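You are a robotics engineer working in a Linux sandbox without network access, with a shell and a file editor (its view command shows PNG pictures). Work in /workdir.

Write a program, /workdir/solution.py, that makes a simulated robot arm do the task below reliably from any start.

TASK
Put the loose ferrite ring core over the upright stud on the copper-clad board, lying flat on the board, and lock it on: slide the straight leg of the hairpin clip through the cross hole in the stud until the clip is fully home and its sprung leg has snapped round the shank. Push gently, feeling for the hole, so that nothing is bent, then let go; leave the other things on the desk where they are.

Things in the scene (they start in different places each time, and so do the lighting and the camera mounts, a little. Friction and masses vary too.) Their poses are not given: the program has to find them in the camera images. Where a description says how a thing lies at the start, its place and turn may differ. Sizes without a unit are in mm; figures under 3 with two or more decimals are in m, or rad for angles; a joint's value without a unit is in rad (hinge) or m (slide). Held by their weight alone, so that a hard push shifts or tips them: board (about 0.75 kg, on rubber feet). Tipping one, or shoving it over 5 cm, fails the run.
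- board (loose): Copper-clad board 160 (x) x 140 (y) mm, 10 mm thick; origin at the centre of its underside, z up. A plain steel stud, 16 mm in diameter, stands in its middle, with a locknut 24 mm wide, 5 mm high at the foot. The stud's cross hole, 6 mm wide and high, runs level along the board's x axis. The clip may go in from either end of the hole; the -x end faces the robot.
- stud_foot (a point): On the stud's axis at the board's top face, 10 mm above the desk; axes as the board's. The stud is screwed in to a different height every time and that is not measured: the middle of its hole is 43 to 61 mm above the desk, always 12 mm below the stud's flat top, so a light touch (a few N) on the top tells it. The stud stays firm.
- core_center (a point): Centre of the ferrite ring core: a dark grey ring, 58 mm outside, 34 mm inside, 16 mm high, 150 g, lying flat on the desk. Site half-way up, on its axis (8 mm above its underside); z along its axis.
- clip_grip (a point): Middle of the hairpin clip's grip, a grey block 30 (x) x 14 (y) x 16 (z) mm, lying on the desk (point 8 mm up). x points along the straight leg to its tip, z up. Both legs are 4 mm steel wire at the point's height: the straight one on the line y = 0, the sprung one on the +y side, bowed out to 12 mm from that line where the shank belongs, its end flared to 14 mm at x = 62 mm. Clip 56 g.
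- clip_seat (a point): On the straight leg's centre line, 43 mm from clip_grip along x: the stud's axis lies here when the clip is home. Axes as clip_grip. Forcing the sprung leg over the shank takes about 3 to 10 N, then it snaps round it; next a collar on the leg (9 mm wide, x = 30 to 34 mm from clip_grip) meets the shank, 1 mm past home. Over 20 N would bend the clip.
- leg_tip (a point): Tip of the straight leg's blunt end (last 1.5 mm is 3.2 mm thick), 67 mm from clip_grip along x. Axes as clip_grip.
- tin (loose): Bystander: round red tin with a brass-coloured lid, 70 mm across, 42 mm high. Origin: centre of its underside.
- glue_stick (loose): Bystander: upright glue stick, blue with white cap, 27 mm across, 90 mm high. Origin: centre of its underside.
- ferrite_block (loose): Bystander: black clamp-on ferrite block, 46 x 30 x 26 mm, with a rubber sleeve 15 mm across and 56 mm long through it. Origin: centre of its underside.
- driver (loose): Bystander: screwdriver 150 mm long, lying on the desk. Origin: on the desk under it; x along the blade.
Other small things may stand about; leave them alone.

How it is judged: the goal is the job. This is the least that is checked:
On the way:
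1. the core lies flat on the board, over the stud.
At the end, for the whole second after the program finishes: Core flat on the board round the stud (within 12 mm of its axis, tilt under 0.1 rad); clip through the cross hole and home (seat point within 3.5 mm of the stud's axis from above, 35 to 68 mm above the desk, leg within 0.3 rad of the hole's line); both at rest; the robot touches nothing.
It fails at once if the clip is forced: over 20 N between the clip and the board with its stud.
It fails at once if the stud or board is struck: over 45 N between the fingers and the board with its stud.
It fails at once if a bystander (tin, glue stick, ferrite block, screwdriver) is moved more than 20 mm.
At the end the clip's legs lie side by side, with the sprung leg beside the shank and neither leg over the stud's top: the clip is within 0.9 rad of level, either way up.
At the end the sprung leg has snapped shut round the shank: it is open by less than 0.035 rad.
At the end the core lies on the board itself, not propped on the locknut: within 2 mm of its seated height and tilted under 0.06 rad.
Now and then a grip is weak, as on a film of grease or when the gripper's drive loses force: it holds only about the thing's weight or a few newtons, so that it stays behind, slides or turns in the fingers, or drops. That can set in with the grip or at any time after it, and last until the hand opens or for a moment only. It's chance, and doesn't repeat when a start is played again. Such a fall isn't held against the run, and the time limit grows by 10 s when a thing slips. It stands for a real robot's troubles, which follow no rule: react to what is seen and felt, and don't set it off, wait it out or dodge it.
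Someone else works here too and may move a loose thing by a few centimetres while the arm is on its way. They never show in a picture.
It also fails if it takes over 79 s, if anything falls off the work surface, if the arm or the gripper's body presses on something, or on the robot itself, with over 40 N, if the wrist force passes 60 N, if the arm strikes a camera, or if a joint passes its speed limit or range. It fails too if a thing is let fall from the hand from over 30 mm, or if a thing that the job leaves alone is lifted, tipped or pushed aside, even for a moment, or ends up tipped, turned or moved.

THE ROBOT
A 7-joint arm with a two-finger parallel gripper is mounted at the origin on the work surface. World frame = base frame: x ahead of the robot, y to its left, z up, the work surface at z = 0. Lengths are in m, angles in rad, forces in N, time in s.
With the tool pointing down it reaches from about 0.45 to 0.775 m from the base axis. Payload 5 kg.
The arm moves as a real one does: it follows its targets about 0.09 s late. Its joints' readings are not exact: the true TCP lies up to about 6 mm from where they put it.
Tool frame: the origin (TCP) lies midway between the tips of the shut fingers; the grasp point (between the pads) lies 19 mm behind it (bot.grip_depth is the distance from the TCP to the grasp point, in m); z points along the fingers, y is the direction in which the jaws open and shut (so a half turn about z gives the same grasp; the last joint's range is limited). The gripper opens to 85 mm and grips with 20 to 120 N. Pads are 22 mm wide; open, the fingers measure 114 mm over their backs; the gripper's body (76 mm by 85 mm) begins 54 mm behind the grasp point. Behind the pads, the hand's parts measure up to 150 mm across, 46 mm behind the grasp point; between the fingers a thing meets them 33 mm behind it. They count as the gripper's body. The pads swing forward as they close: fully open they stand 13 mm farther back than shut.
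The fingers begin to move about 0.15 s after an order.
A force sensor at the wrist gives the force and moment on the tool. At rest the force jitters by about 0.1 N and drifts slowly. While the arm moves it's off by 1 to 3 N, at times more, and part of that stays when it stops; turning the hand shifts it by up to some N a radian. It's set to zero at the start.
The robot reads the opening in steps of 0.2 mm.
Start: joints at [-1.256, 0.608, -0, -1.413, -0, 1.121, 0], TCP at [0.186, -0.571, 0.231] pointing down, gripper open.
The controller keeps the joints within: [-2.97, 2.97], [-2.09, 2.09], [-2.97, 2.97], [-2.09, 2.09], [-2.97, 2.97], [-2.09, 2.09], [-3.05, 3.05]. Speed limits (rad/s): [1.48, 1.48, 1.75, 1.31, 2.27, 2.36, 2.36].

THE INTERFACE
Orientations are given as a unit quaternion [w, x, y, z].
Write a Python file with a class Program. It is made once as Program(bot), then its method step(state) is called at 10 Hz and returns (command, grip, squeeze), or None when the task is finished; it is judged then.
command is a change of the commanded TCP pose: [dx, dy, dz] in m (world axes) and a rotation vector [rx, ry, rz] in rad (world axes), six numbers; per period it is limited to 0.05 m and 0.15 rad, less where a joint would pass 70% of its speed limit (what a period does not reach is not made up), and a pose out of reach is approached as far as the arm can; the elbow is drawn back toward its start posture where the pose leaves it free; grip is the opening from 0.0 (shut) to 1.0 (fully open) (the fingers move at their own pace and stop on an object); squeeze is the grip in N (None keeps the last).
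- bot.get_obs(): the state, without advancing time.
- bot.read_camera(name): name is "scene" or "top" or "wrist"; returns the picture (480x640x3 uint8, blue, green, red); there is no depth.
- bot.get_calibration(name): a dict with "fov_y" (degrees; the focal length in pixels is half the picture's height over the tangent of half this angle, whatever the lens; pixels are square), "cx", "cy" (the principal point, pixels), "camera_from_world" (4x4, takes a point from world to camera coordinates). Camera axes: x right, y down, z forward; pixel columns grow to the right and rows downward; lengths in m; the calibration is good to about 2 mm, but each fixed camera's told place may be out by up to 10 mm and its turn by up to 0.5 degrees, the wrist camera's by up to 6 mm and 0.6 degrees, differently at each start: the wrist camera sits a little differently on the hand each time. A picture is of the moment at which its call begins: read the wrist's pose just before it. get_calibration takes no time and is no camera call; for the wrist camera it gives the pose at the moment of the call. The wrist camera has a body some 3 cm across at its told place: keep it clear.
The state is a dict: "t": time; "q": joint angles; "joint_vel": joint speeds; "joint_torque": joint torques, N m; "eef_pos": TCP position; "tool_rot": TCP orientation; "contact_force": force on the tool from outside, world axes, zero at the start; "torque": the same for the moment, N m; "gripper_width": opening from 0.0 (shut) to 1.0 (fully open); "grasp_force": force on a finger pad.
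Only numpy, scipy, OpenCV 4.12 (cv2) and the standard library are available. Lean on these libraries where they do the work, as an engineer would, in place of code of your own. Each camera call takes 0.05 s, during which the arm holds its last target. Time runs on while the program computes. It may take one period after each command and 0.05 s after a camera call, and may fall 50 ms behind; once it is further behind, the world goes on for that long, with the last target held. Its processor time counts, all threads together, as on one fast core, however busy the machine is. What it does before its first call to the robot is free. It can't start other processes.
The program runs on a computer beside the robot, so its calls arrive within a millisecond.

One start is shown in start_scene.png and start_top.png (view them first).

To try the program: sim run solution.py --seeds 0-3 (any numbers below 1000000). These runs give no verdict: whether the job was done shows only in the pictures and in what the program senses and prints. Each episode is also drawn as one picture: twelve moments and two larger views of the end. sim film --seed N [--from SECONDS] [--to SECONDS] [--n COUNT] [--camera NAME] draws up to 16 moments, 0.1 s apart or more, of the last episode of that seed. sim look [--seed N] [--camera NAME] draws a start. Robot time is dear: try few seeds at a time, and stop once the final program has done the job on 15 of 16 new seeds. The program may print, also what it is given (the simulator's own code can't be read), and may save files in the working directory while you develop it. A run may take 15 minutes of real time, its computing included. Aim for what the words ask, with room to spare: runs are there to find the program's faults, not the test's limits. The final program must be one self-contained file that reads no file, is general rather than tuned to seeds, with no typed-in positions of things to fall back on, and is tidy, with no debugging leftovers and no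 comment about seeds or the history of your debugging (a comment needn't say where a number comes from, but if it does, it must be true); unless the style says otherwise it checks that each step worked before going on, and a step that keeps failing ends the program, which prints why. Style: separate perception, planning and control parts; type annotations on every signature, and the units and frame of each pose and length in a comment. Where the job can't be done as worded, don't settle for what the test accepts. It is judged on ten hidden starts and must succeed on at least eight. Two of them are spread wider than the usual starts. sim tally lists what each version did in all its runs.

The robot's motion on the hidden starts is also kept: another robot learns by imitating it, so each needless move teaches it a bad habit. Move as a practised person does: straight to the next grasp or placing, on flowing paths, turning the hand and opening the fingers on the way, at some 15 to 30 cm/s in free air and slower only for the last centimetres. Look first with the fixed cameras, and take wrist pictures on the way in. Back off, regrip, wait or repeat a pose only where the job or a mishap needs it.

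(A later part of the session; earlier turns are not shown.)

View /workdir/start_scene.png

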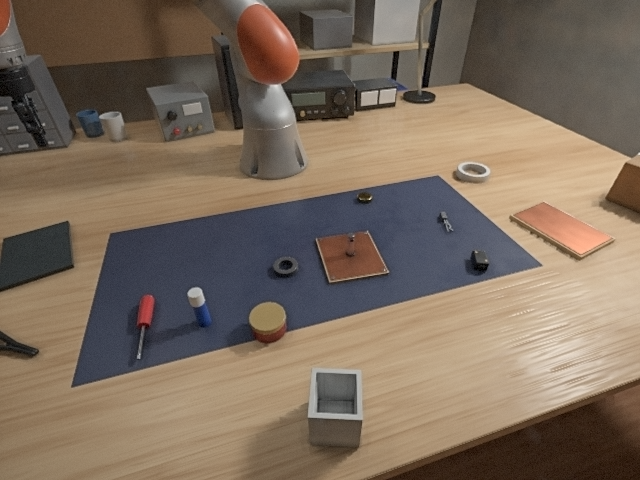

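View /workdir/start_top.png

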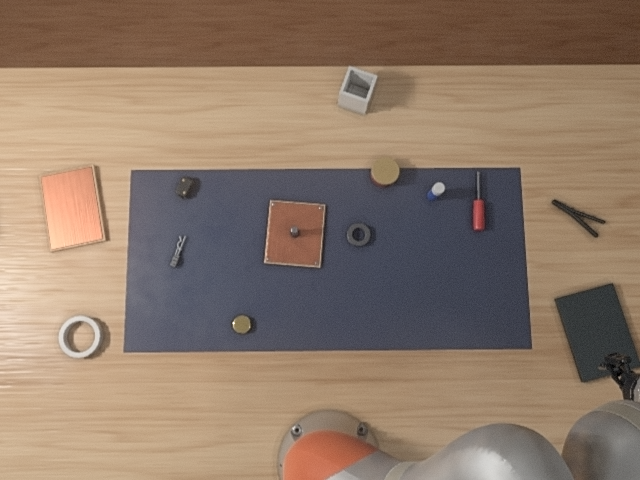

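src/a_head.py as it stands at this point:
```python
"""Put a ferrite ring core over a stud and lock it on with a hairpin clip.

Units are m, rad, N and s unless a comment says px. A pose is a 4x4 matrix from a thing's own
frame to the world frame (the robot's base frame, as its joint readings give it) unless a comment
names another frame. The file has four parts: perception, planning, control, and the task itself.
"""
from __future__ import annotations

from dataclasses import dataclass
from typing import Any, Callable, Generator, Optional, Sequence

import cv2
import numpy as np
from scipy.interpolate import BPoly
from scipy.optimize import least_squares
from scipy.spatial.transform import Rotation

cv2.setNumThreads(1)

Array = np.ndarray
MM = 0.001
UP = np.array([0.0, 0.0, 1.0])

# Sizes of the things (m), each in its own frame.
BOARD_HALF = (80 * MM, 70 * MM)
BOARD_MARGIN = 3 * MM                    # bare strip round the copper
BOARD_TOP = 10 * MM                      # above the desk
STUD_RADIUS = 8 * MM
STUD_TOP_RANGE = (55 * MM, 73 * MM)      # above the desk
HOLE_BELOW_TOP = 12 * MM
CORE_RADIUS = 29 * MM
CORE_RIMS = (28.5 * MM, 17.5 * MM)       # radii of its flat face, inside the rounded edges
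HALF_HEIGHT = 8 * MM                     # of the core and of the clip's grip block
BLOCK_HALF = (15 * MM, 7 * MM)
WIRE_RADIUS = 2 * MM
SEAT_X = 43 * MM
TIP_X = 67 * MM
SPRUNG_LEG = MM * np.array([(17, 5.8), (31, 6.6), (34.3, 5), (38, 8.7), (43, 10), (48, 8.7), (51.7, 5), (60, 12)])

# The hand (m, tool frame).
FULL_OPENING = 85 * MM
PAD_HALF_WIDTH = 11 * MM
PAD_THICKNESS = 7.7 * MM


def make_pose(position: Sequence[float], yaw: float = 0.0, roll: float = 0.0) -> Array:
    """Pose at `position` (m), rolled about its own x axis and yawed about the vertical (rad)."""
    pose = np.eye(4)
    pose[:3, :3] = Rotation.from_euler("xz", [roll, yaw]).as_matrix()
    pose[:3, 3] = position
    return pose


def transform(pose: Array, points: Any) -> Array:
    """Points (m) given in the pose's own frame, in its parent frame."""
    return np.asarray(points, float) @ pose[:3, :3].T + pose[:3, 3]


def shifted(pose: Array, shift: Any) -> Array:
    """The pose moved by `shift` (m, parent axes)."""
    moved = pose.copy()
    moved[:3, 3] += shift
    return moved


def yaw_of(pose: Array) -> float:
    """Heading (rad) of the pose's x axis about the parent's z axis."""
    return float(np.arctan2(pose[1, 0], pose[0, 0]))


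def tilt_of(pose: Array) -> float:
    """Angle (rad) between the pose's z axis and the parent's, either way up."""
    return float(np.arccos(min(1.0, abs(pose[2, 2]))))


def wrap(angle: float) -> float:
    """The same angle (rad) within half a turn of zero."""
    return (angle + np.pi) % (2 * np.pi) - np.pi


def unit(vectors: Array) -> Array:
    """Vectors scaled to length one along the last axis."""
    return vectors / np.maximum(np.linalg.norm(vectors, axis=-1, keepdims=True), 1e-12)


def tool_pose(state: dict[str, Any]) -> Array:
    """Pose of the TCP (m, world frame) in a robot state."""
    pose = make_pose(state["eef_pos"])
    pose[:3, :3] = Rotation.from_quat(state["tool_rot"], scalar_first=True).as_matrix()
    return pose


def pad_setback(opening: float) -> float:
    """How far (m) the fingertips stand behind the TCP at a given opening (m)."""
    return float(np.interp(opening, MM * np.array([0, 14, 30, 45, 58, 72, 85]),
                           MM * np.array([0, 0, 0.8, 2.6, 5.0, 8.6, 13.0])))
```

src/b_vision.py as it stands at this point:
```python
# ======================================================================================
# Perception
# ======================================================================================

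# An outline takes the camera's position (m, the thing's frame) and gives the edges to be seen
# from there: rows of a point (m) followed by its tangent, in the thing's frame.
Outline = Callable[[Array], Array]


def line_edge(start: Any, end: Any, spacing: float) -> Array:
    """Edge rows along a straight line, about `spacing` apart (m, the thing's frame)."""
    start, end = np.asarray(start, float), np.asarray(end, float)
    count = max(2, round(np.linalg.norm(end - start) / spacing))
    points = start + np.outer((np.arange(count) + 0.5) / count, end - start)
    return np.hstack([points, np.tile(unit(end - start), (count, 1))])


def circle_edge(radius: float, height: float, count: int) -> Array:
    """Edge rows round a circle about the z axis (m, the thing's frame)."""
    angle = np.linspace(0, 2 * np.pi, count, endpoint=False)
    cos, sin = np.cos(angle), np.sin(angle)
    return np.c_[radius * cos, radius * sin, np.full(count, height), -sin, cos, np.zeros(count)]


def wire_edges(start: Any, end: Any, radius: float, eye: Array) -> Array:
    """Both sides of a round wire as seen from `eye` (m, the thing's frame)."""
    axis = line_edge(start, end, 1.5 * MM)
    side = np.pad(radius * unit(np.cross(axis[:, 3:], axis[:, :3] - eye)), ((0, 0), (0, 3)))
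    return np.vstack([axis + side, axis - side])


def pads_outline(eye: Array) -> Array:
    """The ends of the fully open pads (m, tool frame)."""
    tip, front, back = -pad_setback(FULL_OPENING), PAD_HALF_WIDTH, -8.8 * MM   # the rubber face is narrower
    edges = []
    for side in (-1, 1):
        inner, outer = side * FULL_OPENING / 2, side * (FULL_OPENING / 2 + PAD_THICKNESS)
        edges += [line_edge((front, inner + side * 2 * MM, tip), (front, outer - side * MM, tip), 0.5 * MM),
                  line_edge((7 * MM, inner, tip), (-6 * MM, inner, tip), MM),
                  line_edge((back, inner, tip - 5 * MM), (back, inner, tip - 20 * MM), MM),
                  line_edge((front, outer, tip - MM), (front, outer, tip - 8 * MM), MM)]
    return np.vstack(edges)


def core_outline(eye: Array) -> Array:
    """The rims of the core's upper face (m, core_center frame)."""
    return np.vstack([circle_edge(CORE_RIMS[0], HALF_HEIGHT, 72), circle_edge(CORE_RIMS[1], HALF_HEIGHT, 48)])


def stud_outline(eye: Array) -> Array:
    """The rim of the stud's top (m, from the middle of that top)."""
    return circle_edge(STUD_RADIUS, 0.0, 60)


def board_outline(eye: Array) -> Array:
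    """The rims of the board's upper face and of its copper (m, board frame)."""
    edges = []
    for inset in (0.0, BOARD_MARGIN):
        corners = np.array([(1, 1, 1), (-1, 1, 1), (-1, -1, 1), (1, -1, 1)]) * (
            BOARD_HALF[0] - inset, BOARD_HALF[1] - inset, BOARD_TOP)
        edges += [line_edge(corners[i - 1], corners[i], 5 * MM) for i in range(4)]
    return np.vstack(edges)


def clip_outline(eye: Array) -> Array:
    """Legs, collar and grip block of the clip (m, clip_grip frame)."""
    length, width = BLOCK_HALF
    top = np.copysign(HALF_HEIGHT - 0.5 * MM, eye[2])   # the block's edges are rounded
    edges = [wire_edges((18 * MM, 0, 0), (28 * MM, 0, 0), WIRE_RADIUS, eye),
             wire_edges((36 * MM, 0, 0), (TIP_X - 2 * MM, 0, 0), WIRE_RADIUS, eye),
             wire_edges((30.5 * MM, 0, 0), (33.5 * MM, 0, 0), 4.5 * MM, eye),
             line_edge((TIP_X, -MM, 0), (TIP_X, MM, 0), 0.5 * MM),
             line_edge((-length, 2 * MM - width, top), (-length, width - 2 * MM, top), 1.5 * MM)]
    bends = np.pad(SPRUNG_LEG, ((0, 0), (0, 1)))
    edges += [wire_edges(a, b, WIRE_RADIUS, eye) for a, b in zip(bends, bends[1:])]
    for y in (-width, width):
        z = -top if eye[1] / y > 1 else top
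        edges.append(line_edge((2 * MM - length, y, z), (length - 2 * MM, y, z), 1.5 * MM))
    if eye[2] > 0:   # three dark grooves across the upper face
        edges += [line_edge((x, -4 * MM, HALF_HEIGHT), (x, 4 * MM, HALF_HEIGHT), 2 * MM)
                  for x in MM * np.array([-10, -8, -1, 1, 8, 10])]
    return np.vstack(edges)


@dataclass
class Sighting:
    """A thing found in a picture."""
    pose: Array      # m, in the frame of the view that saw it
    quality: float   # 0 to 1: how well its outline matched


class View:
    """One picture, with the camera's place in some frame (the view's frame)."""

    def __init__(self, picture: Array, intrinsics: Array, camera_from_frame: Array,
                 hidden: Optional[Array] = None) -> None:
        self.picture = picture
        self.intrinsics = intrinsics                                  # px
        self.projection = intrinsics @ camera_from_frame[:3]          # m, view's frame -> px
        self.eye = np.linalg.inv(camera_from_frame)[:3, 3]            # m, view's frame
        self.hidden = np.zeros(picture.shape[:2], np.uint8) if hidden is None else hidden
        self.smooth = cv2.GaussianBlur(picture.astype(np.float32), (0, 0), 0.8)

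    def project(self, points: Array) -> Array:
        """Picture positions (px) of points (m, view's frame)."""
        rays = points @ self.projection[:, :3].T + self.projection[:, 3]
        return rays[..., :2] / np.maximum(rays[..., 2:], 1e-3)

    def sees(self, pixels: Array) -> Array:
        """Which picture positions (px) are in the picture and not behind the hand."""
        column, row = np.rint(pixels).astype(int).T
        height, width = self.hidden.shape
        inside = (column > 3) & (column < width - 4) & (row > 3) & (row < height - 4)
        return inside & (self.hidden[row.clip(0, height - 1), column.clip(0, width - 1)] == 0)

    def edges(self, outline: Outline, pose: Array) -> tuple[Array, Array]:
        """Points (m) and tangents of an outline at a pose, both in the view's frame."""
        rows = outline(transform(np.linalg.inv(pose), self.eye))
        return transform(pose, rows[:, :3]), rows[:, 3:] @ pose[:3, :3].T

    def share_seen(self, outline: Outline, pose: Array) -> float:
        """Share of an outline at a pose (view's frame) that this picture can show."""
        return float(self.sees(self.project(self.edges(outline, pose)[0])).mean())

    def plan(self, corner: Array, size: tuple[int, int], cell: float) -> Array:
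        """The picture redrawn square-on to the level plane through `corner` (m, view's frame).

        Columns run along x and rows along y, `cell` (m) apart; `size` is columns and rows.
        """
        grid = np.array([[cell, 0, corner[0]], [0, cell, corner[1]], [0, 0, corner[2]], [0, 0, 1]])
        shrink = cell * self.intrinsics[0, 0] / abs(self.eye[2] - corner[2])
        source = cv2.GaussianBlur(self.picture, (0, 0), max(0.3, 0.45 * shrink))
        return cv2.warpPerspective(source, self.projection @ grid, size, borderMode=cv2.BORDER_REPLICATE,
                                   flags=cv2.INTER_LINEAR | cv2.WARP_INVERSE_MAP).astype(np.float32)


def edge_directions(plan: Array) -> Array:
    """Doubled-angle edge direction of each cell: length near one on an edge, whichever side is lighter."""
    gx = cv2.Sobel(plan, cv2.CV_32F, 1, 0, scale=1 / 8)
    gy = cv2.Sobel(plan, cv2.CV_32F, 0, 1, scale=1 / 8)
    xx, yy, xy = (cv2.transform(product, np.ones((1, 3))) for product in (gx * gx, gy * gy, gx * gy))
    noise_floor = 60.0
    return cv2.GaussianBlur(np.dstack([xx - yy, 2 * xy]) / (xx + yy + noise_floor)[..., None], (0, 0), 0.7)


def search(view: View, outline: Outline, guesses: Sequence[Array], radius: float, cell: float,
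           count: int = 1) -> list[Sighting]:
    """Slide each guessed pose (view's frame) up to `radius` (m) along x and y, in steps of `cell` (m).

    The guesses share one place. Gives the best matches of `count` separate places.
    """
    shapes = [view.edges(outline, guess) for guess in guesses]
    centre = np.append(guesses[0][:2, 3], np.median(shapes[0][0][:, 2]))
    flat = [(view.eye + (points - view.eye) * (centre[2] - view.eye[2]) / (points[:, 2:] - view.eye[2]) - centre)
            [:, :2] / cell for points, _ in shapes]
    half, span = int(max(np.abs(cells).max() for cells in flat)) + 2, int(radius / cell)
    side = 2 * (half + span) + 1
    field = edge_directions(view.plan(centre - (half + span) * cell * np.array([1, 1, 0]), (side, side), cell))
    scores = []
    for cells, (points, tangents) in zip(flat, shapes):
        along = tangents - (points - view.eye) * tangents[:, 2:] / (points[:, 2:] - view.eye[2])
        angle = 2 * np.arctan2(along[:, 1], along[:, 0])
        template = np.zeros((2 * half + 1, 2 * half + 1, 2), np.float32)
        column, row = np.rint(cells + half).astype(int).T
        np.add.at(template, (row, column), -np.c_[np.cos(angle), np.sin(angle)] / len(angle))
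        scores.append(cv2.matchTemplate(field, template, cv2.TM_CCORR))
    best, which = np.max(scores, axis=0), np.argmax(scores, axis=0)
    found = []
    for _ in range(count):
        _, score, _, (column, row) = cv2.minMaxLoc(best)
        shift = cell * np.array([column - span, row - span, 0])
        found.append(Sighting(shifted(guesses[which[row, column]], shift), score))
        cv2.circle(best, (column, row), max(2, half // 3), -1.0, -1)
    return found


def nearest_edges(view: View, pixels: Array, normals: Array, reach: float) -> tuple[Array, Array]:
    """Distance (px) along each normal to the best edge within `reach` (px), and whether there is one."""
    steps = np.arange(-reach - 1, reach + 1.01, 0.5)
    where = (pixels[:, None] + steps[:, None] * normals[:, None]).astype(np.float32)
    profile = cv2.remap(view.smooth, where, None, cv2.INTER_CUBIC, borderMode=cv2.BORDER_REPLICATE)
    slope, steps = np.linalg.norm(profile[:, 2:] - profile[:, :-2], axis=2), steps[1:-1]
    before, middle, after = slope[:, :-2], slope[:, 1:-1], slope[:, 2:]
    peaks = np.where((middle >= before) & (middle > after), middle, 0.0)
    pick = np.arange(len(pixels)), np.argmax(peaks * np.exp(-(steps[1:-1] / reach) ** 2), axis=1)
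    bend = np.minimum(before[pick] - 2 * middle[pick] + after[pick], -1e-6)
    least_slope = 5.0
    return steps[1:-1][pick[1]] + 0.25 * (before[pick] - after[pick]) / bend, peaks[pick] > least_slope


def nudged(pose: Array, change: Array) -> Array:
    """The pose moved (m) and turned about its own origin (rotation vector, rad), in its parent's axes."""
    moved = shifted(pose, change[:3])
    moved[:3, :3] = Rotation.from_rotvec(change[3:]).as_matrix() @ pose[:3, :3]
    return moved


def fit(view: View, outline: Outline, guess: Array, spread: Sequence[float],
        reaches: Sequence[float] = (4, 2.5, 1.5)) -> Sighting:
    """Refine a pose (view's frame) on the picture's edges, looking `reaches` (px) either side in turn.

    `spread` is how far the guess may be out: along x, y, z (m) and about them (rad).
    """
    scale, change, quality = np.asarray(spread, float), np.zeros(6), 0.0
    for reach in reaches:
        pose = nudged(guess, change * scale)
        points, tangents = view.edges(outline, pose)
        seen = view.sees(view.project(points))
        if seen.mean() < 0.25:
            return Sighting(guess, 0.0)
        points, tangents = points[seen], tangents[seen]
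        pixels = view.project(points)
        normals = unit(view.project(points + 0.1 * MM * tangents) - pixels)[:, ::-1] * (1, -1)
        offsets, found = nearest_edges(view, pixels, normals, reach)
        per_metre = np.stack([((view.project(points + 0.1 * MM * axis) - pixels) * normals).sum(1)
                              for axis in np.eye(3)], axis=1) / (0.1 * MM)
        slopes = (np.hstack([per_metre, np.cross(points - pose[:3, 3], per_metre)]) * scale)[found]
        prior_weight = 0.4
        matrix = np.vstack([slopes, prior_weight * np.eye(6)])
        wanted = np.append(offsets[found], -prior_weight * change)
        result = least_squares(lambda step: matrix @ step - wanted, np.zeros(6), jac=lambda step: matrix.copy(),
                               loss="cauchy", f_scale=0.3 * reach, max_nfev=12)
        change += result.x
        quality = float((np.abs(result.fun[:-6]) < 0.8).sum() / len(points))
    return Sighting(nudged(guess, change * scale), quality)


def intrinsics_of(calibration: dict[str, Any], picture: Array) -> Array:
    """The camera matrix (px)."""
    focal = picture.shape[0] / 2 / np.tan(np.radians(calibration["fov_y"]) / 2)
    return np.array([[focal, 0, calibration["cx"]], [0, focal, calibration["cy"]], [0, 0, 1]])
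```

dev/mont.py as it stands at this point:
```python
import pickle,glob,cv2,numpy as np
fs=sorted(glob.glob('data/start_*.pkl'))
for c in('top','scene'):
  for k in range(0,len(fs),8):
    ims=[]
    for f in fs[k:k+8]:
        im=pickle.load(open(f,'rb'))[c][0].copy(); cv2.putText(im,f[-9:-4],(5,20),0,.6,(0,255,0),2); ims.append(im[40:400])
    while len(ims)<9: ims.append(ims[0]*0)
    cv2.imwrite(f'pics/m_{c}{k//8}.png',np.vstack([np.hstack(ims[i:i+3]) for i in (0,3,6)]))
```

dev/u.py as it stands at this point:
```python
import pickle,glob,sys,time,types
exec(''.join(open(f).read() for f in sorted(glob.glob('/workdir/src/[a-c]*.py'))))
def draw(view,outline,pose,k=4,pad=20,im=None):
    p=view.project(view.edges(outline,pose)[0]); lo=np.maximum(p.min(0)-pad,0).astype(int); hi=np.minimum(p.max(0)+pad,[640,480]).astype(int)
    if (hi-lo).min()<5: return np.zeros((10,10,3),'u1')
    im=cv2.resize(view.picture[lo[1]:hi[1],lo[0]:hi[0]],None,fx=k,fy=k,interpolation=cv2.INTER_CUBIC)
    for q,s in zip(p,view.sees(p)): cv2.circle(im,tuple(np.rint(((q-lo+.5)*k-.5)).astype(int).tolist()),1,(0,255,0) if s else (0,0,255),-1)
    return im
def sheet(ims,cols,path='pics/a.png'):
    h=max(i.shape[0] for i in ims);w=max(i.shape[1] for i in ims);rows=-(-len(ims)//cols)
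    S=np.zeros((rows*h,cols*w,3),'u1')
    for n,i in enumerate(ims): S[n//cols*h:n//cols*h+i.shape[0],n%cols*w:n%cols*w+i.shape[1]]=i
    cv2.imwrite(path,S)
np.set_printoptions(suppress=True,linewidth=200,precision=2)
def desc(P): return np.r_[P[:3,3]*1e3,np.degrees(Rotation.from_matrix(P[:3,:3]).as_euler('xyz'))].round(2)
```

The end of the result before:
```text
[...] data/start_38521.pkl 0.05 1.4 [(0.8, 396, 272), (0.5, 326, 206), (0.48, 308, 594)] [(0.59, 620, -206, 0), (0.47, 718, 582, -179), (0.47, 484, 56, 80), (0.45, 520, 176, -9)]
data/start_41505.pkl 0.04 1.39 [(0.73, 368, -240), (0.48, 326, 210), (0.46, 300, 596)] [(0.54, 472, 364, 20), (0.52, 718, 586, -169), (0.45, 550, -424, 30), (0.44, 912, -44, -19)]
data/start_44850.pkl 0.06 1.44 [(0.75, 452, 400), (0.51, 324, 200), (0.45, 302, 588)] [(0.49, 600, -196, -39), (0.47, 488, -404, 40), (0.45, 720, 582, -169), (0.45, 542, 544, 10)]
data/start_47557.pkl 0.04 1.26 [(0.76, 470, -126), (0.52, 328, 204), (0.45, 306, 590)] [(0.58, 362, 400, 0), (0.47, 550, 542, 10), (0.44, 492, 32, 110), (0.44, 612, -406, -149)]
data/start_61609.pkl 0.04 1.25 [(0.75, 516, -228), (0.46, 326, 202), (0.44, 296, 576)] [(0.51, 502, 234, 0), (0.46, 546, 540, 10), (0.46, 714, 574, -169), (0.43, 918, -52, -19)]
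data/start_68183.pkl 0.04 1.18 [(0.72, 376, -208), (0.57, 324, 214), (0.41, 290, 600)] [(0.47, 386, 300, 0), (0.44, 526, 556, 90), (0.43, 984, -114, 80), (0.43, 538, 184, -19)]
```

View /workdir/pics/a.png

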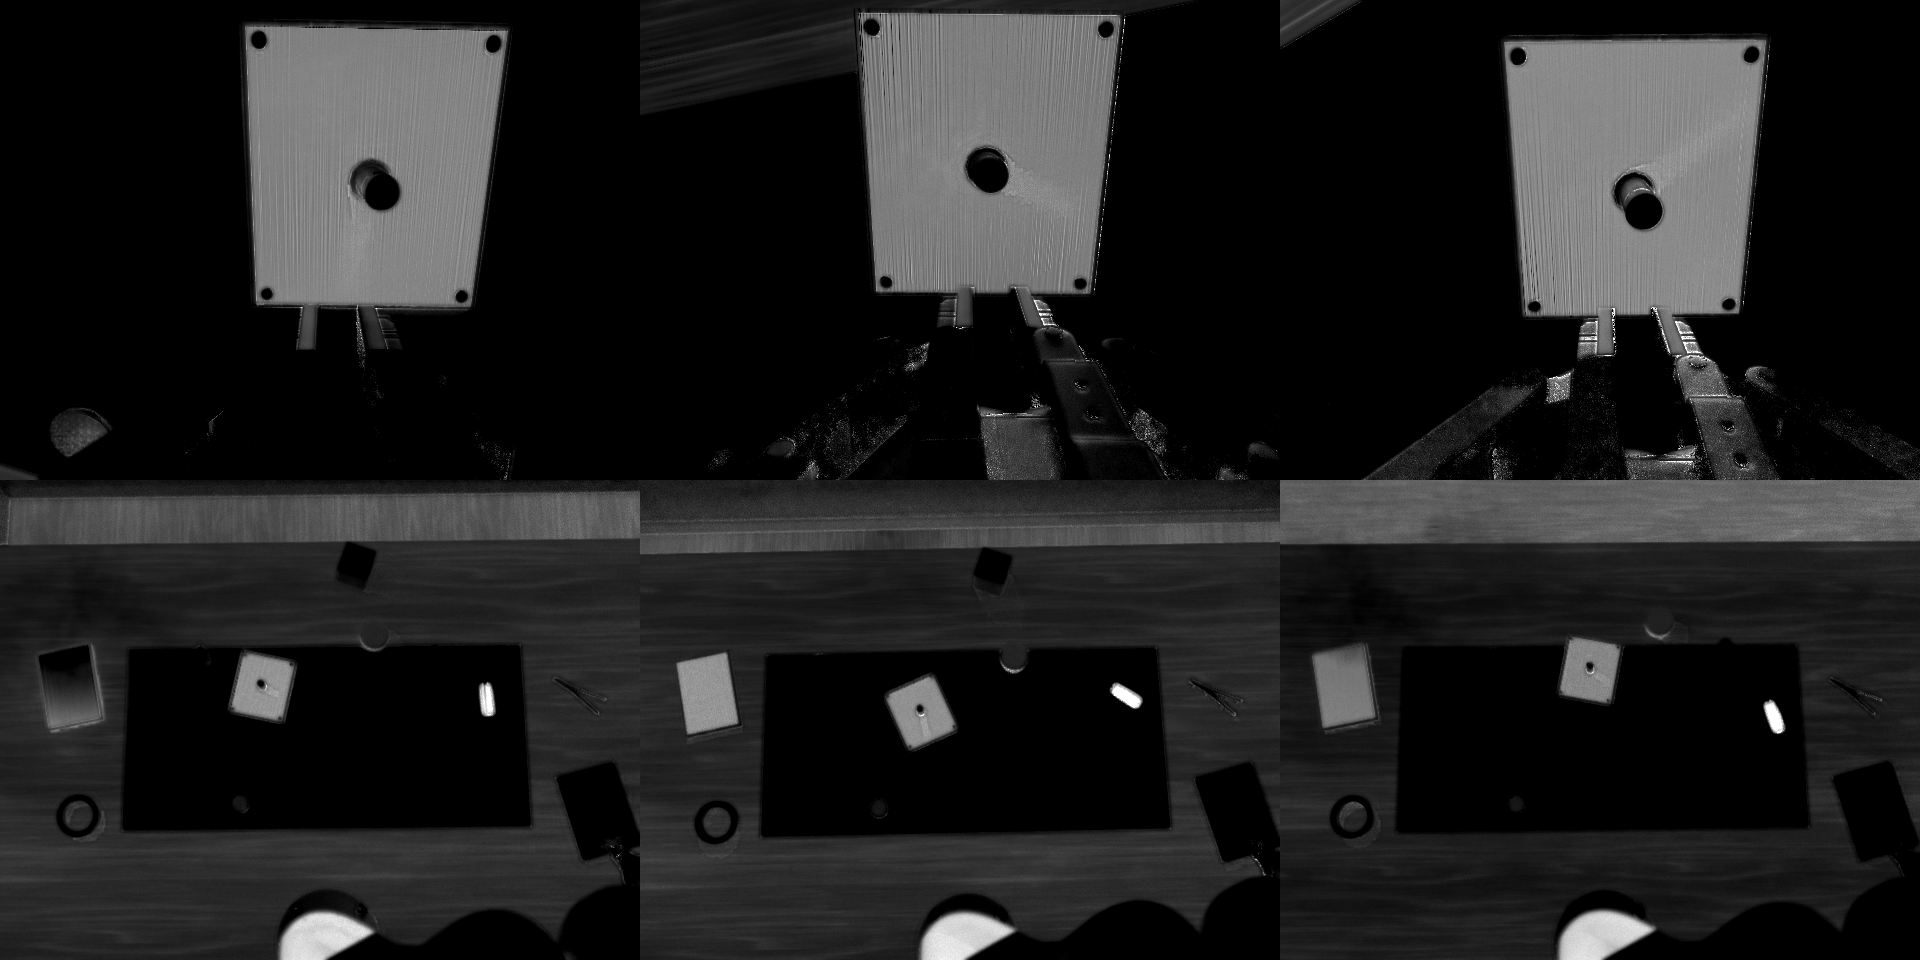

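```bash
cd /workdir; python3 - <<'E'
s=open('src/a_head.py').read()
s=s.replace('BOARD_MARGIN = 3 * MM  ','BOARD_MARGIN = 2.4 * MM').replace('from dataclasses','import copy\nfrom dataclasses')
s=s.replace('# The hand (m, tool frame).','REACH = (0.36, 0.83)                     # where things are looked for: distance from the base axis\n\n# The hand (m, tool frame).')
s=s.replace('''def yaw_of(''','''def nudged(pose: Array, change: Array) -> Array:
    """The pose moved (m) and turned about its own origin (rotation vector, rad), in its parent's axes."""
    moved = shifted(pose, change[:3])
    moved[:3, :3] = Rotation.from_rotvec(change[3:]).as_matrix() @ pose[:3, :3]
    return moved


def change_between(start: Array, end: Array) -> Array:
    """The shift (m) and rotation vector (rad) that `nudged` needs to take one pose to another."""
    return np.append(end[:3, 3] - start[:3, 3], Rotation.from_matrix(end[:3, :3] @ start[:3, :3].T).as_rotvec())


def turned(pose: Array, angle: float, axis: Array = UP) -> Array:
    """The pose turned by `angle` (rad) about an axis (parent's axes) through its own origin."""
    return nudged(pose, np.append(np.zeros(3), angle * axis))


def yaw_of(''')
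open('src/a_head.py','w').write(s)
s=open('src/b_vision.py').read()
a=s.index('def nudged');b=s.index('def fit(');s=s[:a]+s[b:]
a=s.index('def board_outline');b=s.index('def clip_outline')
s=s[:a]+'''def rectangle_edges(inset: float) -> Array:
    """Edge rows round the board's upper face, `inset` inside its rim (m, board frame)."""
    corners = np.array([(1, 1, 1), (-1, 1, 1), (-1, -1, 1), (1, -1, 1)]) * (
        BOARD_HALF[0] - inset, BOARD_HALF[1] - inset, BOARD_TOP)
    return np.vstack([line_edge(corners[i - 1], corners[i], 4 * MM) for i in range(4)])


def board_outline(eye: Array) -> Array:
    """The rim of the board's upper face (m, board frame)."""
    return rectangle_edges(0.0)


def copper_outline(eye: Array) -> Array:
    """The rim of the board's copper (m, board frame)."""
    return rectangle_edges(BOARD_MARGIN)


'''+s[b:]
a=s.index('class View');b=s.index('def edge_directions')
s=s[:a]+'''class View:
    """One picture, with the camera's place in some frame (the view's frame)."""

    def __init__(self, picture: Array, intrinsics: Array, camera_from_frame: Array) -> None:
        self.picture = picture
        self.smooth = cv2.GaussianBlur(picture.astype(np.float32), (0, 0), 0.8)
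        self.clear = np.pad(np.ones(np.subtract(picture.shape[:2], 8), np.uint8), 4)   # 0 where nothing shows
        self.intrinsics = intrinsics                  # px
        self.camera_from_frame = camera_from_frame    # m

    @property
    def eye(self) -> Array:
        """The camera's position (m, view's frame)."""
        return -self.camera_from_frame[:3, 3] @ self.camera_from_frame[:3, :3]

    def within(self, pose: Array) -> View:
        """The same picture, with the own frame of `pose` (m, view's frame) as its frame."""
        view = copy.copy(self)
        view.camera_from_frame = self.camera_from_frame @ pose
        return view

    def without(self, solids: Sequence[Array]) -> View:
        """The same view less what is behind some convex solids, each given by points (m, view's frame)."""
        view = copy.copy(self)
        view.clear = self.clear.copy()
        for points in solids:
            hull = cv2.convexHull(np.rint(self.project(points)).astype(np.int32))
            cv2.fillConvexPoly(view.clear, hull, 0)
            cv2.polylines(view.clear, [hull], True, 0, 6)
        return view

    def copper(self) -> View:
        """The same view with brightness standing for how copper-red each pixel is."""
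        _, green, red = cv2.split(self.picture.astype(np.float32) + 8)
        redness = np.clip(((red - green) / (red + green) - 0.03) * 900, 0, 255).astype(np.uint8)
        view = View(cv2.merge([redness] * 3), self.intrinsics, self.camera_from_frame)
        view.clear = self.clear
        return view

    def project(self, points: Array) -> Array:
        """Picture positions (px) of points (m, view's frame)."""
        rays = transform(self.camera_from_frame, points) @ self.intrinsics.T
        return rays[..., :2] / np.maximum(rays[..., 2:], MM)

    def sees(self, points: Array) -> Array:
        """Which points (m, view's frame) are in the picture and not hidden."""
        column, row = np.rint(self.project(points)).astype(int).T
        height, width = self.clear.shape
        return self.clear[row.clip(0, height - 1), column.clip(0, width - 1)] > 0

    def edges(self, outline: Outline, pose: Array) -> tuple[Array, Array]:
        """Points (m) and tangents of an outline at a pose, all in the view's frame."""
        rows = outline(transform(np.linalg.inv(pose), self.eye))
        return transform(pose, rows[:, :3]), rows[:, 3:] @ pose[:3, :3].T

    def share_seen(self, outline: Outline, pose: Array) -> float:
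        """Share of an outline at a pose (m, view's frame) that this picture can show."""
        return float(self.sees(self.edges(outline, pose)[0]).mean())

    def plan(self, centre: Array, span: int, cell: float) -> tuple[Array, Array]:
        """The picture and its `clear` mask, redrawn square-on to the level plane through `centre`.

        They reach `span` cells of size `cell` (m) each way from `centre` (m, view's frame);
        columns run along x and rows along y.
        """
        x, y = centre[:2] - span * cell
        grid = np.array([[cell, 0, x], [0, cell, y], [0, 0, centre[2]], [0, 0, 1]])
        mapping, size = self.intrinsics @ self.camera_from_frame[:3] @ grid, (2 * span + 1, 2 * span + 1)
        shrink = cell * self.intrinsics[0, 0] / abs(self.eye[2] - centre[2])
        source = cv2.GaussianBlur(self.picture, (0, 0), max(0.3, 0.45 * shrink))
        flags = cv2.INTER_LINEAR | cv2.WARP_INVERSE_MAP
        return (cv2.warpPerspective(source, mapping, size, flags=flags, borderMode=cv2.BORDER_REPLICATE),
                cv2.warpPerspective(self.clear, mapping, size, flags=flags))


'''+s[b:]
a=s.index('def search');b=s.index('def nearest_edges')
s=s[:a]+'''def search(view: View, outline: Outline, guesses: Sequence[Array], radius: float, cell: float) -> Sighting:
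    """The best match of guessed poses slid up to `radius` (m) along x and y, in steps of `cell` (m).

    The guesses (m, view's frame) are all at about one place.
    """
    eye, shapes = view.eye, [view.edges(outline, guess) for guess in guesses]
    centre = np.append(shapes[0][0][:, :2].mean(axis=0), np.median(shapes[0][0][:, 2]))
    flat = [(eye + (points - eye) * (centre[2] - eye[2]) / (points[:, 2:] - eye[2]) - centre)[:, :2] / cell
            for points, _ in shapes]
    half, span = int(max(np.abs(cells).max() for cells in flat)) + 2, round(radius / cell)
    plan, clear = view.plan(centre, half + span, cell)
    field = edge_directions(plan) * clear[..., None]
    matches = []
    for guess, cells, (points, tangents) in zip(guesses, flat, shapes):
        along = tangents - (points - eye) * tangents[:, 2:] / (points[:, 2:] - eye[2])
        angle = 2 * np.arctan2(along[:, 1], along[:, 0])
        template = np.zeros((2 * half + 1, 2 * half + 1, 2), np.float32)
        column, row = np.rint(cells + half).astype(int).T
        np.add.at(template, (row, column), -np.c_[np.cos(angle), np.sin(angle)] / len(angle))
        _, score, _, (x, y) = cv2.minMaxLoc(cv2.matchTemplate(field, template, cv2.TM_CCORR))
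        matches.append(Sighting(shifted(guess, cell * np.array([x - span, y - span, 0])), score))
    best = max(matches, key=lambda match: match.quality)
    return Sighting(best.pose, best.quality / max(0.5, view.share_seen(outline, best.pose)))


'''+s[b:]
s=s.replace("seen = view.sees(view.project(points))","seen = view.sees(points)")
open('src/b_vision.py','w').write(s)
E
cat > src/c_find.py <<'E'
FIXED = 1e-5   # a spread (m or rad) that keeps a coordinate as it was guessed


def locate(view: View, outline: Outline, stages: Sequence[tuple[Sequence[Array], float, float]],
           spread: Sequence[float]) -> Optional[Array]:
    """A thing's pose (m, view's frame), or None. Each stage is the guesses, radius and cell of a wider search."""
    for guesses, radius, cell in stages:
        rough = search(view, outline, guesses, radius, cell)
        if rough.quality > 0.5:
            fine = fit(view, outline, rough.pose, spread, (5, 3, 1.5))
            if rough.quality + fine.quality > 1.22 and view.share_seen(outline, fine.pose) > 0.4:
                return fine.pose
    return None


def fan(pose: Array, half_angle: float, step: float, axis: Array = UP) -> list[Array]:
    """The pose, and copies turned about an axis by up to `half_angle` either way, `step` apart (rad)."""
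    count = round(half_angle / step)
    return [turned(pose, step * i, axis) for i in sorted(range(-count, count + 1), key=abs)]


def locate_core(view: View, guess: Array, radius: float = 0.07) -> Optional[Array]:
    """The lying core's pose near a guess (m, world frame), from a wrist view."""
    return locate(view, core_outline, [([guess], radius, MM)], [3 * MM] * 3 + [FIXED] * 3)


def locate_clip(view: View, guess: Array, radius: float = 0.07) -> Optional[Array]:
    """The lying clip's pose near a guess (m, world frame), from a wrist view."""
    stages = [(fan(guess, 0.14, 0.07), 0.02, MM), (fan(guess, 0.54, 0.09), radius, 1.2 * MM)]
    return locate(view, clip_outline, stages, [3 * MM] * 3 + [FIXED, FIXED, 0.04])


def locate_board(view: View, guess: Array) -> Optional[Array]:
    """The board's pose near a guess (m, world frame), from a wrist view."""
    stages = [(fan(guess, 0.04, 0.04), 0.024, 2 * MM), (fan(guess, 0.4, 0.05), 0.08, 2.5 * MM)]
    spread = [3 * MM] * 3 + [FIXED, FIXED, 0.03]
    pose = locate(view.copper(), copper_outline, stages, spread)
    return locate(view, board_outline, stages, spread) if pose is None else pose   # glare bleaches the copper


def locate_stud(view: View, guess: Array, radius: float) -> Optional[Array]:
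    """The middle of the stud's top (m, world frame), at the height of a guess and within `radius` (m) of it."""
    pose = locate(view, stud_outline, [([make_pose(guess)], radius, 0.4 * MM)], [MM, MM] + [FIXED] * 4)
    return None if pose is None else pose[:3, 3]


def measure_stud(view: View, board: Array) -> Optional[float]:
    """Height (m) of the stud's top above the board's underside, if the view is slanted enough to tell."""
    sight = unit(view.eye - transform(board, (0, 0, STUD_TOP_RANGE[0])))
    if np.linalg.norm(sight[:2]) < 0.2:
        return None
    tops = [shifted(board, height * UP) for height in np.arange(STUD_TOP_RANGE[0], STUD_TOP_RANGE[1] + MM, MM)]
    pose = locate(view, stud_outline, [(tops, MM, 0.5 * MM)], [0.03 * MM, 0.03 * MM, 3 * MM] + [FIXED] * 3)
    return None if pose is None else float(pose[2, 3] - board[2, 3])


def locate_in_hand(view: View, outline: Outline, guess: Array) -> Optional[Array]:
    """Pose of a thing between the pads (m, tool frame), which can only slide on them or turn about y."""
    jaw_axis = np.array([0.0, 1.0, 0.0])
    stages = [([guess], 3 * MM, 0.5 * MM), (fan(guess, 1.2, 0.1, jaw_axis), 16 * MM, 0.8 * MM)]
    return locate(view, outline, stages, [MM, 0.3 * MM, MM, FIXED, 0.02, 0.01])


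class Survey:
    """The desk as one view shows it from above: rough poses of the things (m, world frame), and the clutter."""

    CELL = 2.5 * MM

    def __init__(self, view: View, centre: Sequence[float] = (0.3, 0.0), radius: float = 0.72) -> None:
        self.view, self.span = view, round(radius / self.CELL)
        self.centre = np.array([*centre[:2], BOARD_TOP])
        self.plan, clear = view.plan(self.centre, self.span, self.CELL)
        self.cells = self.place(np.dstack(np.indices(clear.shape)[::-1]))
        distance = np.linalg.norm(self.cells, axis=2)
        self.usable = (clear > 0) & (distance > REACH[0]) & (distance < REACH[1] + 0.1)
        self.reachable = self.usable & (distance < REACH[1])
        colour = self.plan.astype(np.float32) + 4
        ground = cv2.medianBlur(self.plan, 45).astype(np.float32) + 4
        self.contrast = np.linalg.norm(colour - ground, axis=2)
        self.tint = (colour[..., 0] - colour[..., 2]) / (colour[..., 0] + colour[..., 2])   # blue +, red -
        self.tint_change = self.tint - (ground[..., 0] - ground[..., 2]) / (ground[..., 0] + ground[..., 2])
        self.lighter = (colour - ground).mean(axis=2)

    def place(self, cell: Any) -> Array:
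        """Position (m, world x and y) of a column and row."""
        return self.centre[:2] + (np.asarray(cell) - self.span) * self.CELL

    def grey_spots(self, shapes: Sequence[Array], count: int) -> list[tuple[Array, int, float]]:
        """Best matches of filled shapes with what is grey and stands out: position (m), shape's index, score."""
        standing_out = np.clip(np.maximum(self.lighter / 50, np.abs(self.tint_change) / 0.1), 0, 1)
        grey = (standing_out * np.exp(-(self.tint / 0.09) ** 4)).astype(np.float32)
        scores = np.array([cv2.filter2D(grey, -1, shape) for shape in shapes])
        best, spots = scores.max(axis=0) * self.reachable, []
        for _ in range(count):
            _, score, _, (column, row) = cv2.minMaxLoc(best)
            spots.append((self.place((column, row)), int(scores[:, row, column].argmax()), score))
            cv2.circle(best, (column, row), round(0.04 / self.CELL), 0.0, -1)
        return spots

    def shape(self, inside: Callable[[Array, Array], Array], angle: float = 0.0) -> Array:
        """Kernel that gives the mean on a shape less the mean just round it; `inside` takes x and y (m)."""
        y, x = self.CELL * np.mgrid[-24:25, -24:25]
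        body = inside(x * np.cos(angle) + y * np.sin(angle), y * np.cos(angle) - x * np.sin(angle)).astype(np.uint8)
        border = cv2.dilate(body, cv2.getStructuringElement(cv2.MORPH_ELLIPSE, (11, 11))) - body
        return (body / body.sum() - border / border.sum()).astype(np.float32)

    def core(self) -> Optional[Array]:
        """The core's pose."""
        ring = self.shape(lambda x, y: (np.hypot(x, y) < CORE_RIMS[0]) & (np.hypot(x, y) > CORE_RIMS[1]))
        best = max((search(self.view, core_outline, [make_pose((*spot, HALF_HEIGHT))], 0.016, 2 * MM)
                    for spot, _, _ in self.grey_spots([ring], 6)), key=lambda match: match.quality)
        return best.pose if best.quality > 0.55 else None

    def clip(self, rolls: Sequence[float] = (0.0,)) -> Optional[Array]:
        """The clip's pose, lying at one of the given rolls (rad)."""
        half_length, angles = (TIP_X + BLOCK_HALF[0]) / 2, np.linspace(0, np.pi, 12, endpoint=False)
        bars = [self.shape(lambda x, y: (abs(x) < half_length) & (abs(y) < 8 * MM), angle) for angle in angles]
        matches = []
        for spot, index, score in self.grey_spots(bars, 3):
            middles = [make_pose((*spot, HALF_HEIGHT), angles[index] + flip, roll)
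                       for flip in (0.0, np.pi) for roll in rolls]
            guesses = [each @ make_pose((half_length - TIP_X, 0, 0))
                       for middle in middles for each in fan(middle, 0.27, 0.09)]
            match = search(self.view, clip_outline, guesses, 0.015, 1.5 * MM)
            matches.append(Sighting(match.pose, match.quality + 0.5 * score))
        best = max(matches, key=lambda match: match.quality)
        return best.pose if best.quality > 0.55 else None

    def board(self) -> Optional[Array]:
        """The board's pose, with its x axis pointing away from the robot."""
        redness = self.view.copper().plan(self.centre, self.span, self.CELL)[0][..., 0]
        patches, _ = cv2.findContours(((redness > 70) & self.usable).astype(np.uint8), cv2.RETR_EXTERNAL,
                                      cv2.CHAIN_APPROX_SIMPLE)
        matches = []
        for patch in patches:
            middle, _, degrees = cv2.minAreaRect(patch)
            spot = self.place(middle)
            if cv2.contourArea(patch) * self.CELL ** 2 > 0.005 and np.linalg.norm(spot) < REACH[1]:
                guesses = [each for quarter in (0, 90)
                           for each in fan(make_pose((*spot, 0), np.radians(degrees + quarter)), 0.1, 0.05)]
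                matches.append(search(self.view, board_outline, guesses, 0.05, self.CELL))
        best = max(matches, key=lambda match: match.quality, default=None)
        if best is None or best.quality < 0.4:
            return None
        return best.pose if best.pose[:2, 0] @ best.pose[:2, 3] > 0 else turned(best.pose, np.pi)

    def clutter(self) -> Array:
        """Positions (m, world x and y) covered by anything but bare desk or shadow."""
        marked = ((self.lighter > 25) | (np.abs(self.tint_change) > 0.07)) & self.usable
        return self.cells[cv2.morphologyEx(marked.astype(np.uint8), cv2.MORPH_OPEN, np.ones((3, 3))) > 0]


def hand_solids(opening: float) -> list[Array]:
    """Corners (m, tool frame) of boxes that cover the hand at a given opening (m)."""
    tip, inner = -pad_setback(opening), opening / 2
    boxes = [((-38 * MM, 38 * MM), (-43 * MM, 43 * MM), (-72 * MM, -90 * MM))]
    for side in (-1, 1):
        boxes += [((-11 * MM, 11 * MM), (side * inner, side * (inner + 15 * MM)), (tip, tip - 45 * MM)),
                  ((-19 * MM, 19 * MM), (side * inner / 2, side * 75 * MM), (tip - 45 * MM, -90 * MM))]
    return [np.stack(np.meshgrid(*box), axis=-1).reshape(-1, 3) for box in boxes]


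class Cameras:
    """Takes the pictures, and corrects the wrist camera's told place by where it sees the pads."""

    def __init__(self, bot: Any) -> None:
        self.bot = bot
        self.mount_error = np.eye(4)   # m: the tool's pose, as seen, in the told tool frame

    def take(self, name: str) -> View:
        """A view in the world frame, as the named camera is told to be."""
        calibration = self.bot.get_calibration(name)
        picture = self.bot.read_camera(name)
        return View(picture, intrinsics_of(calibration, picture), np.asarray(calibration["camera_from_world"]))

    def calibrate_wrist(self) -> bool:
        """Find the fully open pads in the wrist picture; says whether that worked."""
        view, tool = self.wrist(masked=False)
        guesses = [make_pose((0, 0, depth * MM)) for depth in (0, -3, 3, -6, 6)]
        pose = locate(view.within(tool), pads_outline, [(guesses, 12 * MM, 0.5 * MM)], [3 * MM] * 3 + [FIXED, FIXED, 0.006])
        if pose is not None:
            self.mount_error = self.mount_error @ pose
        return pose is not None

    def wrist(self, masked: bool = True) -> tuple[View, Array]:
        """A wrist view in the world frame, and the TCP's pose (m, world frame) at that moment."""
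        state = self.bot.get_obs()
        tool = tool_pose(state)
        view = self.take("wrist").within(tool @ self.mount_error)
        if masked:
            view = view.without(hand_solids(state["gripper_width"] * FULL_OPENING))
        return view.within(np.linalg.inv(tool)), tool


E
sed -i 's/    gx = cv2.Sobel(plan/    gx = cv2.Sobel(plan/' src/b_vision.py
sed -i 's/zip(p,view.sees(p))/zip(p,view.sees(view.edges(outline,pose)[0]))/' dev/u.py
cat > dev/t5.py <<'E'
exec(open('dev/u.py').read())
ims=[]
for f in sorted(glob.glob('data/start_*')):
    im,cal=pickle.load(open(f,'rb'))['top'];t=[time.process_time()];v=View(im,intrinsics_of(cal,im),cal['camera_from_world'])
    S=Survey(v);t.append(time.process_time());c=S.core();t.append(time.process_time());k=S.clip();t.append(time.process_time());b=S.board();t.append(time.process_time());cl=S.clutter()
    angles=np.linspace(0,np.pi,12,endpoint=False)
    sp=S.grey_spots([S.shape(lambda x,y:(abs(x)<.041)&(abs(y)<.008),a) for a in angles],3)
    print(f[-9:-4],np.diff(t),[None if p is None else desc(p)[[0,1,5]].round() for p in(c,k,b)],[(round(s,2),*(p*1e3).astype(int).tolist()) for p,i,s in sp])
    o=im.copy()
    for q in v.project(np.c_[cl,np.full(len(cl),.01)]).astype(int): o[q[1].clip(0,479),q[0].clip(0,639),1]=255
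    ims.append(o[60:420])
sheet(ims[:9],3)
E
python3 dev/t5.py
```

View /workdir/pics/a.png

```text
01380 [0.11 0.05 0.33 0.03] [array([ 602., -200.,    0.]), array([716., 142.,  90.]), array([626., 163., -12.])] [(0.59, 717, 157), (0.54, 720, 222), (0.48, 74, -585)]
02062 [0.06 0.05 0.28 0.03] [array([462., 443.,   0.]), array([ 484., -137.,  -25.]), array([552., 122.,  23.])] [(0.63, 502, -145), (0.52, 272, 655), (0.49, 292, 580)]
02958 [0.07 0.06 0.31 0.03] [array([ 435., -100.,    0.]), array([416., 368.,   0.]), array([652.,  29., -11.])] [(0.54, 442, 370), (0.51, 322, 637), (0.5, 14, -390)]
17646 [0.05 0.05 0.34 0.03] [array([432., 398.,   0.]), array([571., -86.,   5.]), array([584.,  61.,  19.])] [(0.74, 595, -82), (0.54, 315, 645), (0.53, 260, 632)]
18104 [0.06 0.05 0.36 0.03] [array([525., 300.,   0.]), array([ 547., -104.,    5.]), array([552.,  49., -21.])] [(0.68, 572, -100), (0.51, 87, -602), (0.5, 345, 630)]
18205 [0.06 0.06 0.32 0.03] [array([405., 214.,   0.]), array([ 511., -120.,  -20.]), array([601.,  49.,  14.])] [(0.77, 535, -127), (0.49, 292, 642), (0.46, 295, 572)]
20446 [0.05 0.07 0.32 0.03] [array([ 438., -153.,    0.]), array([392., 273.,  10.]), array([613.,  -2., -24.])] [(0.68, 415, 277), (0.5, 710, -247), (0.49, 395, -720)]
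23205 [0.06 0.07 0.29 0.05] [array([ 570., -150.,    0.]), array([461., 268.,  -5.]), array([587.,  66., -22.])] [(0.67, 485, 267), (0.56, 297, 642), (0.49, 69, -572)]
28308 [0.07 0.06 0.28 0.03] [array([ 542., -208.,    0.]), array([522., 292.,  25.]), array([578.,  45., -26.])] [(0.72, 542, 302), (0.54, 310, 647), (0.5, 274, 627)]
33876 [0.07 0.06 0.41 0.03] [array([408., 322.,   0.]), array([ 422., -228.,  -30.]), array([542., 112., -17.])] [(0.65, 444, -240), (0.55, 285, 645), (0.52, 710, -302)]
38521 [0.07 0.07 0.35 0.04] [array([396., 272.,   0.]), array([ 620., -206.,    0.]), array([570.,  99., -14.])] [(0.71, 645, -202), (0.54, 317, 635), (0.53, 77, -357)]
41505 [0.07 0.06 0.35 0.04] [array([ 368., -240.,    0.]), array([473., 364.,  20.]), array([595.,  40., -18.])] [(0.56, 492, 372), (0.51, 52, -375), (0.43, 219, -605)]
44850 [0.06 0.06 0.35 0.03] [array([452., 400.,   0.]), array([ 599., -195.,  -40.]), array([561.,  46.,  -6.])] [(0.59, 620, -210), (0.47, 577, -342), (0.41, 270, 630)]
47557 [0.06 0.05 0.3  0.03] [array([ 470., -126.,    0.]), array([363., 400.,   0.]), array([548., 103.,  15.])] [(0.61, 387, 400), (0.47, 334, 625), (0.46, 270, 622)]
61609 [0.06 0.05 0.35 0.07] [array([ 515., -228.,    0.]), array([502., 234.,   0.]), array([566.,  77.,   5.])] [(0.69, 527, 235), (0.51, 300, 635), (0.48, 69, -605)]
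68183 [0.07 0.06 0.48 0.04] [array([ 375., -208.,    0.]), array([344., 631., 155.]), array([574.,  99., -23.])] [(0.53, 317, 645), (0.51, 307, 572), (0.51, 270, 640)]
```

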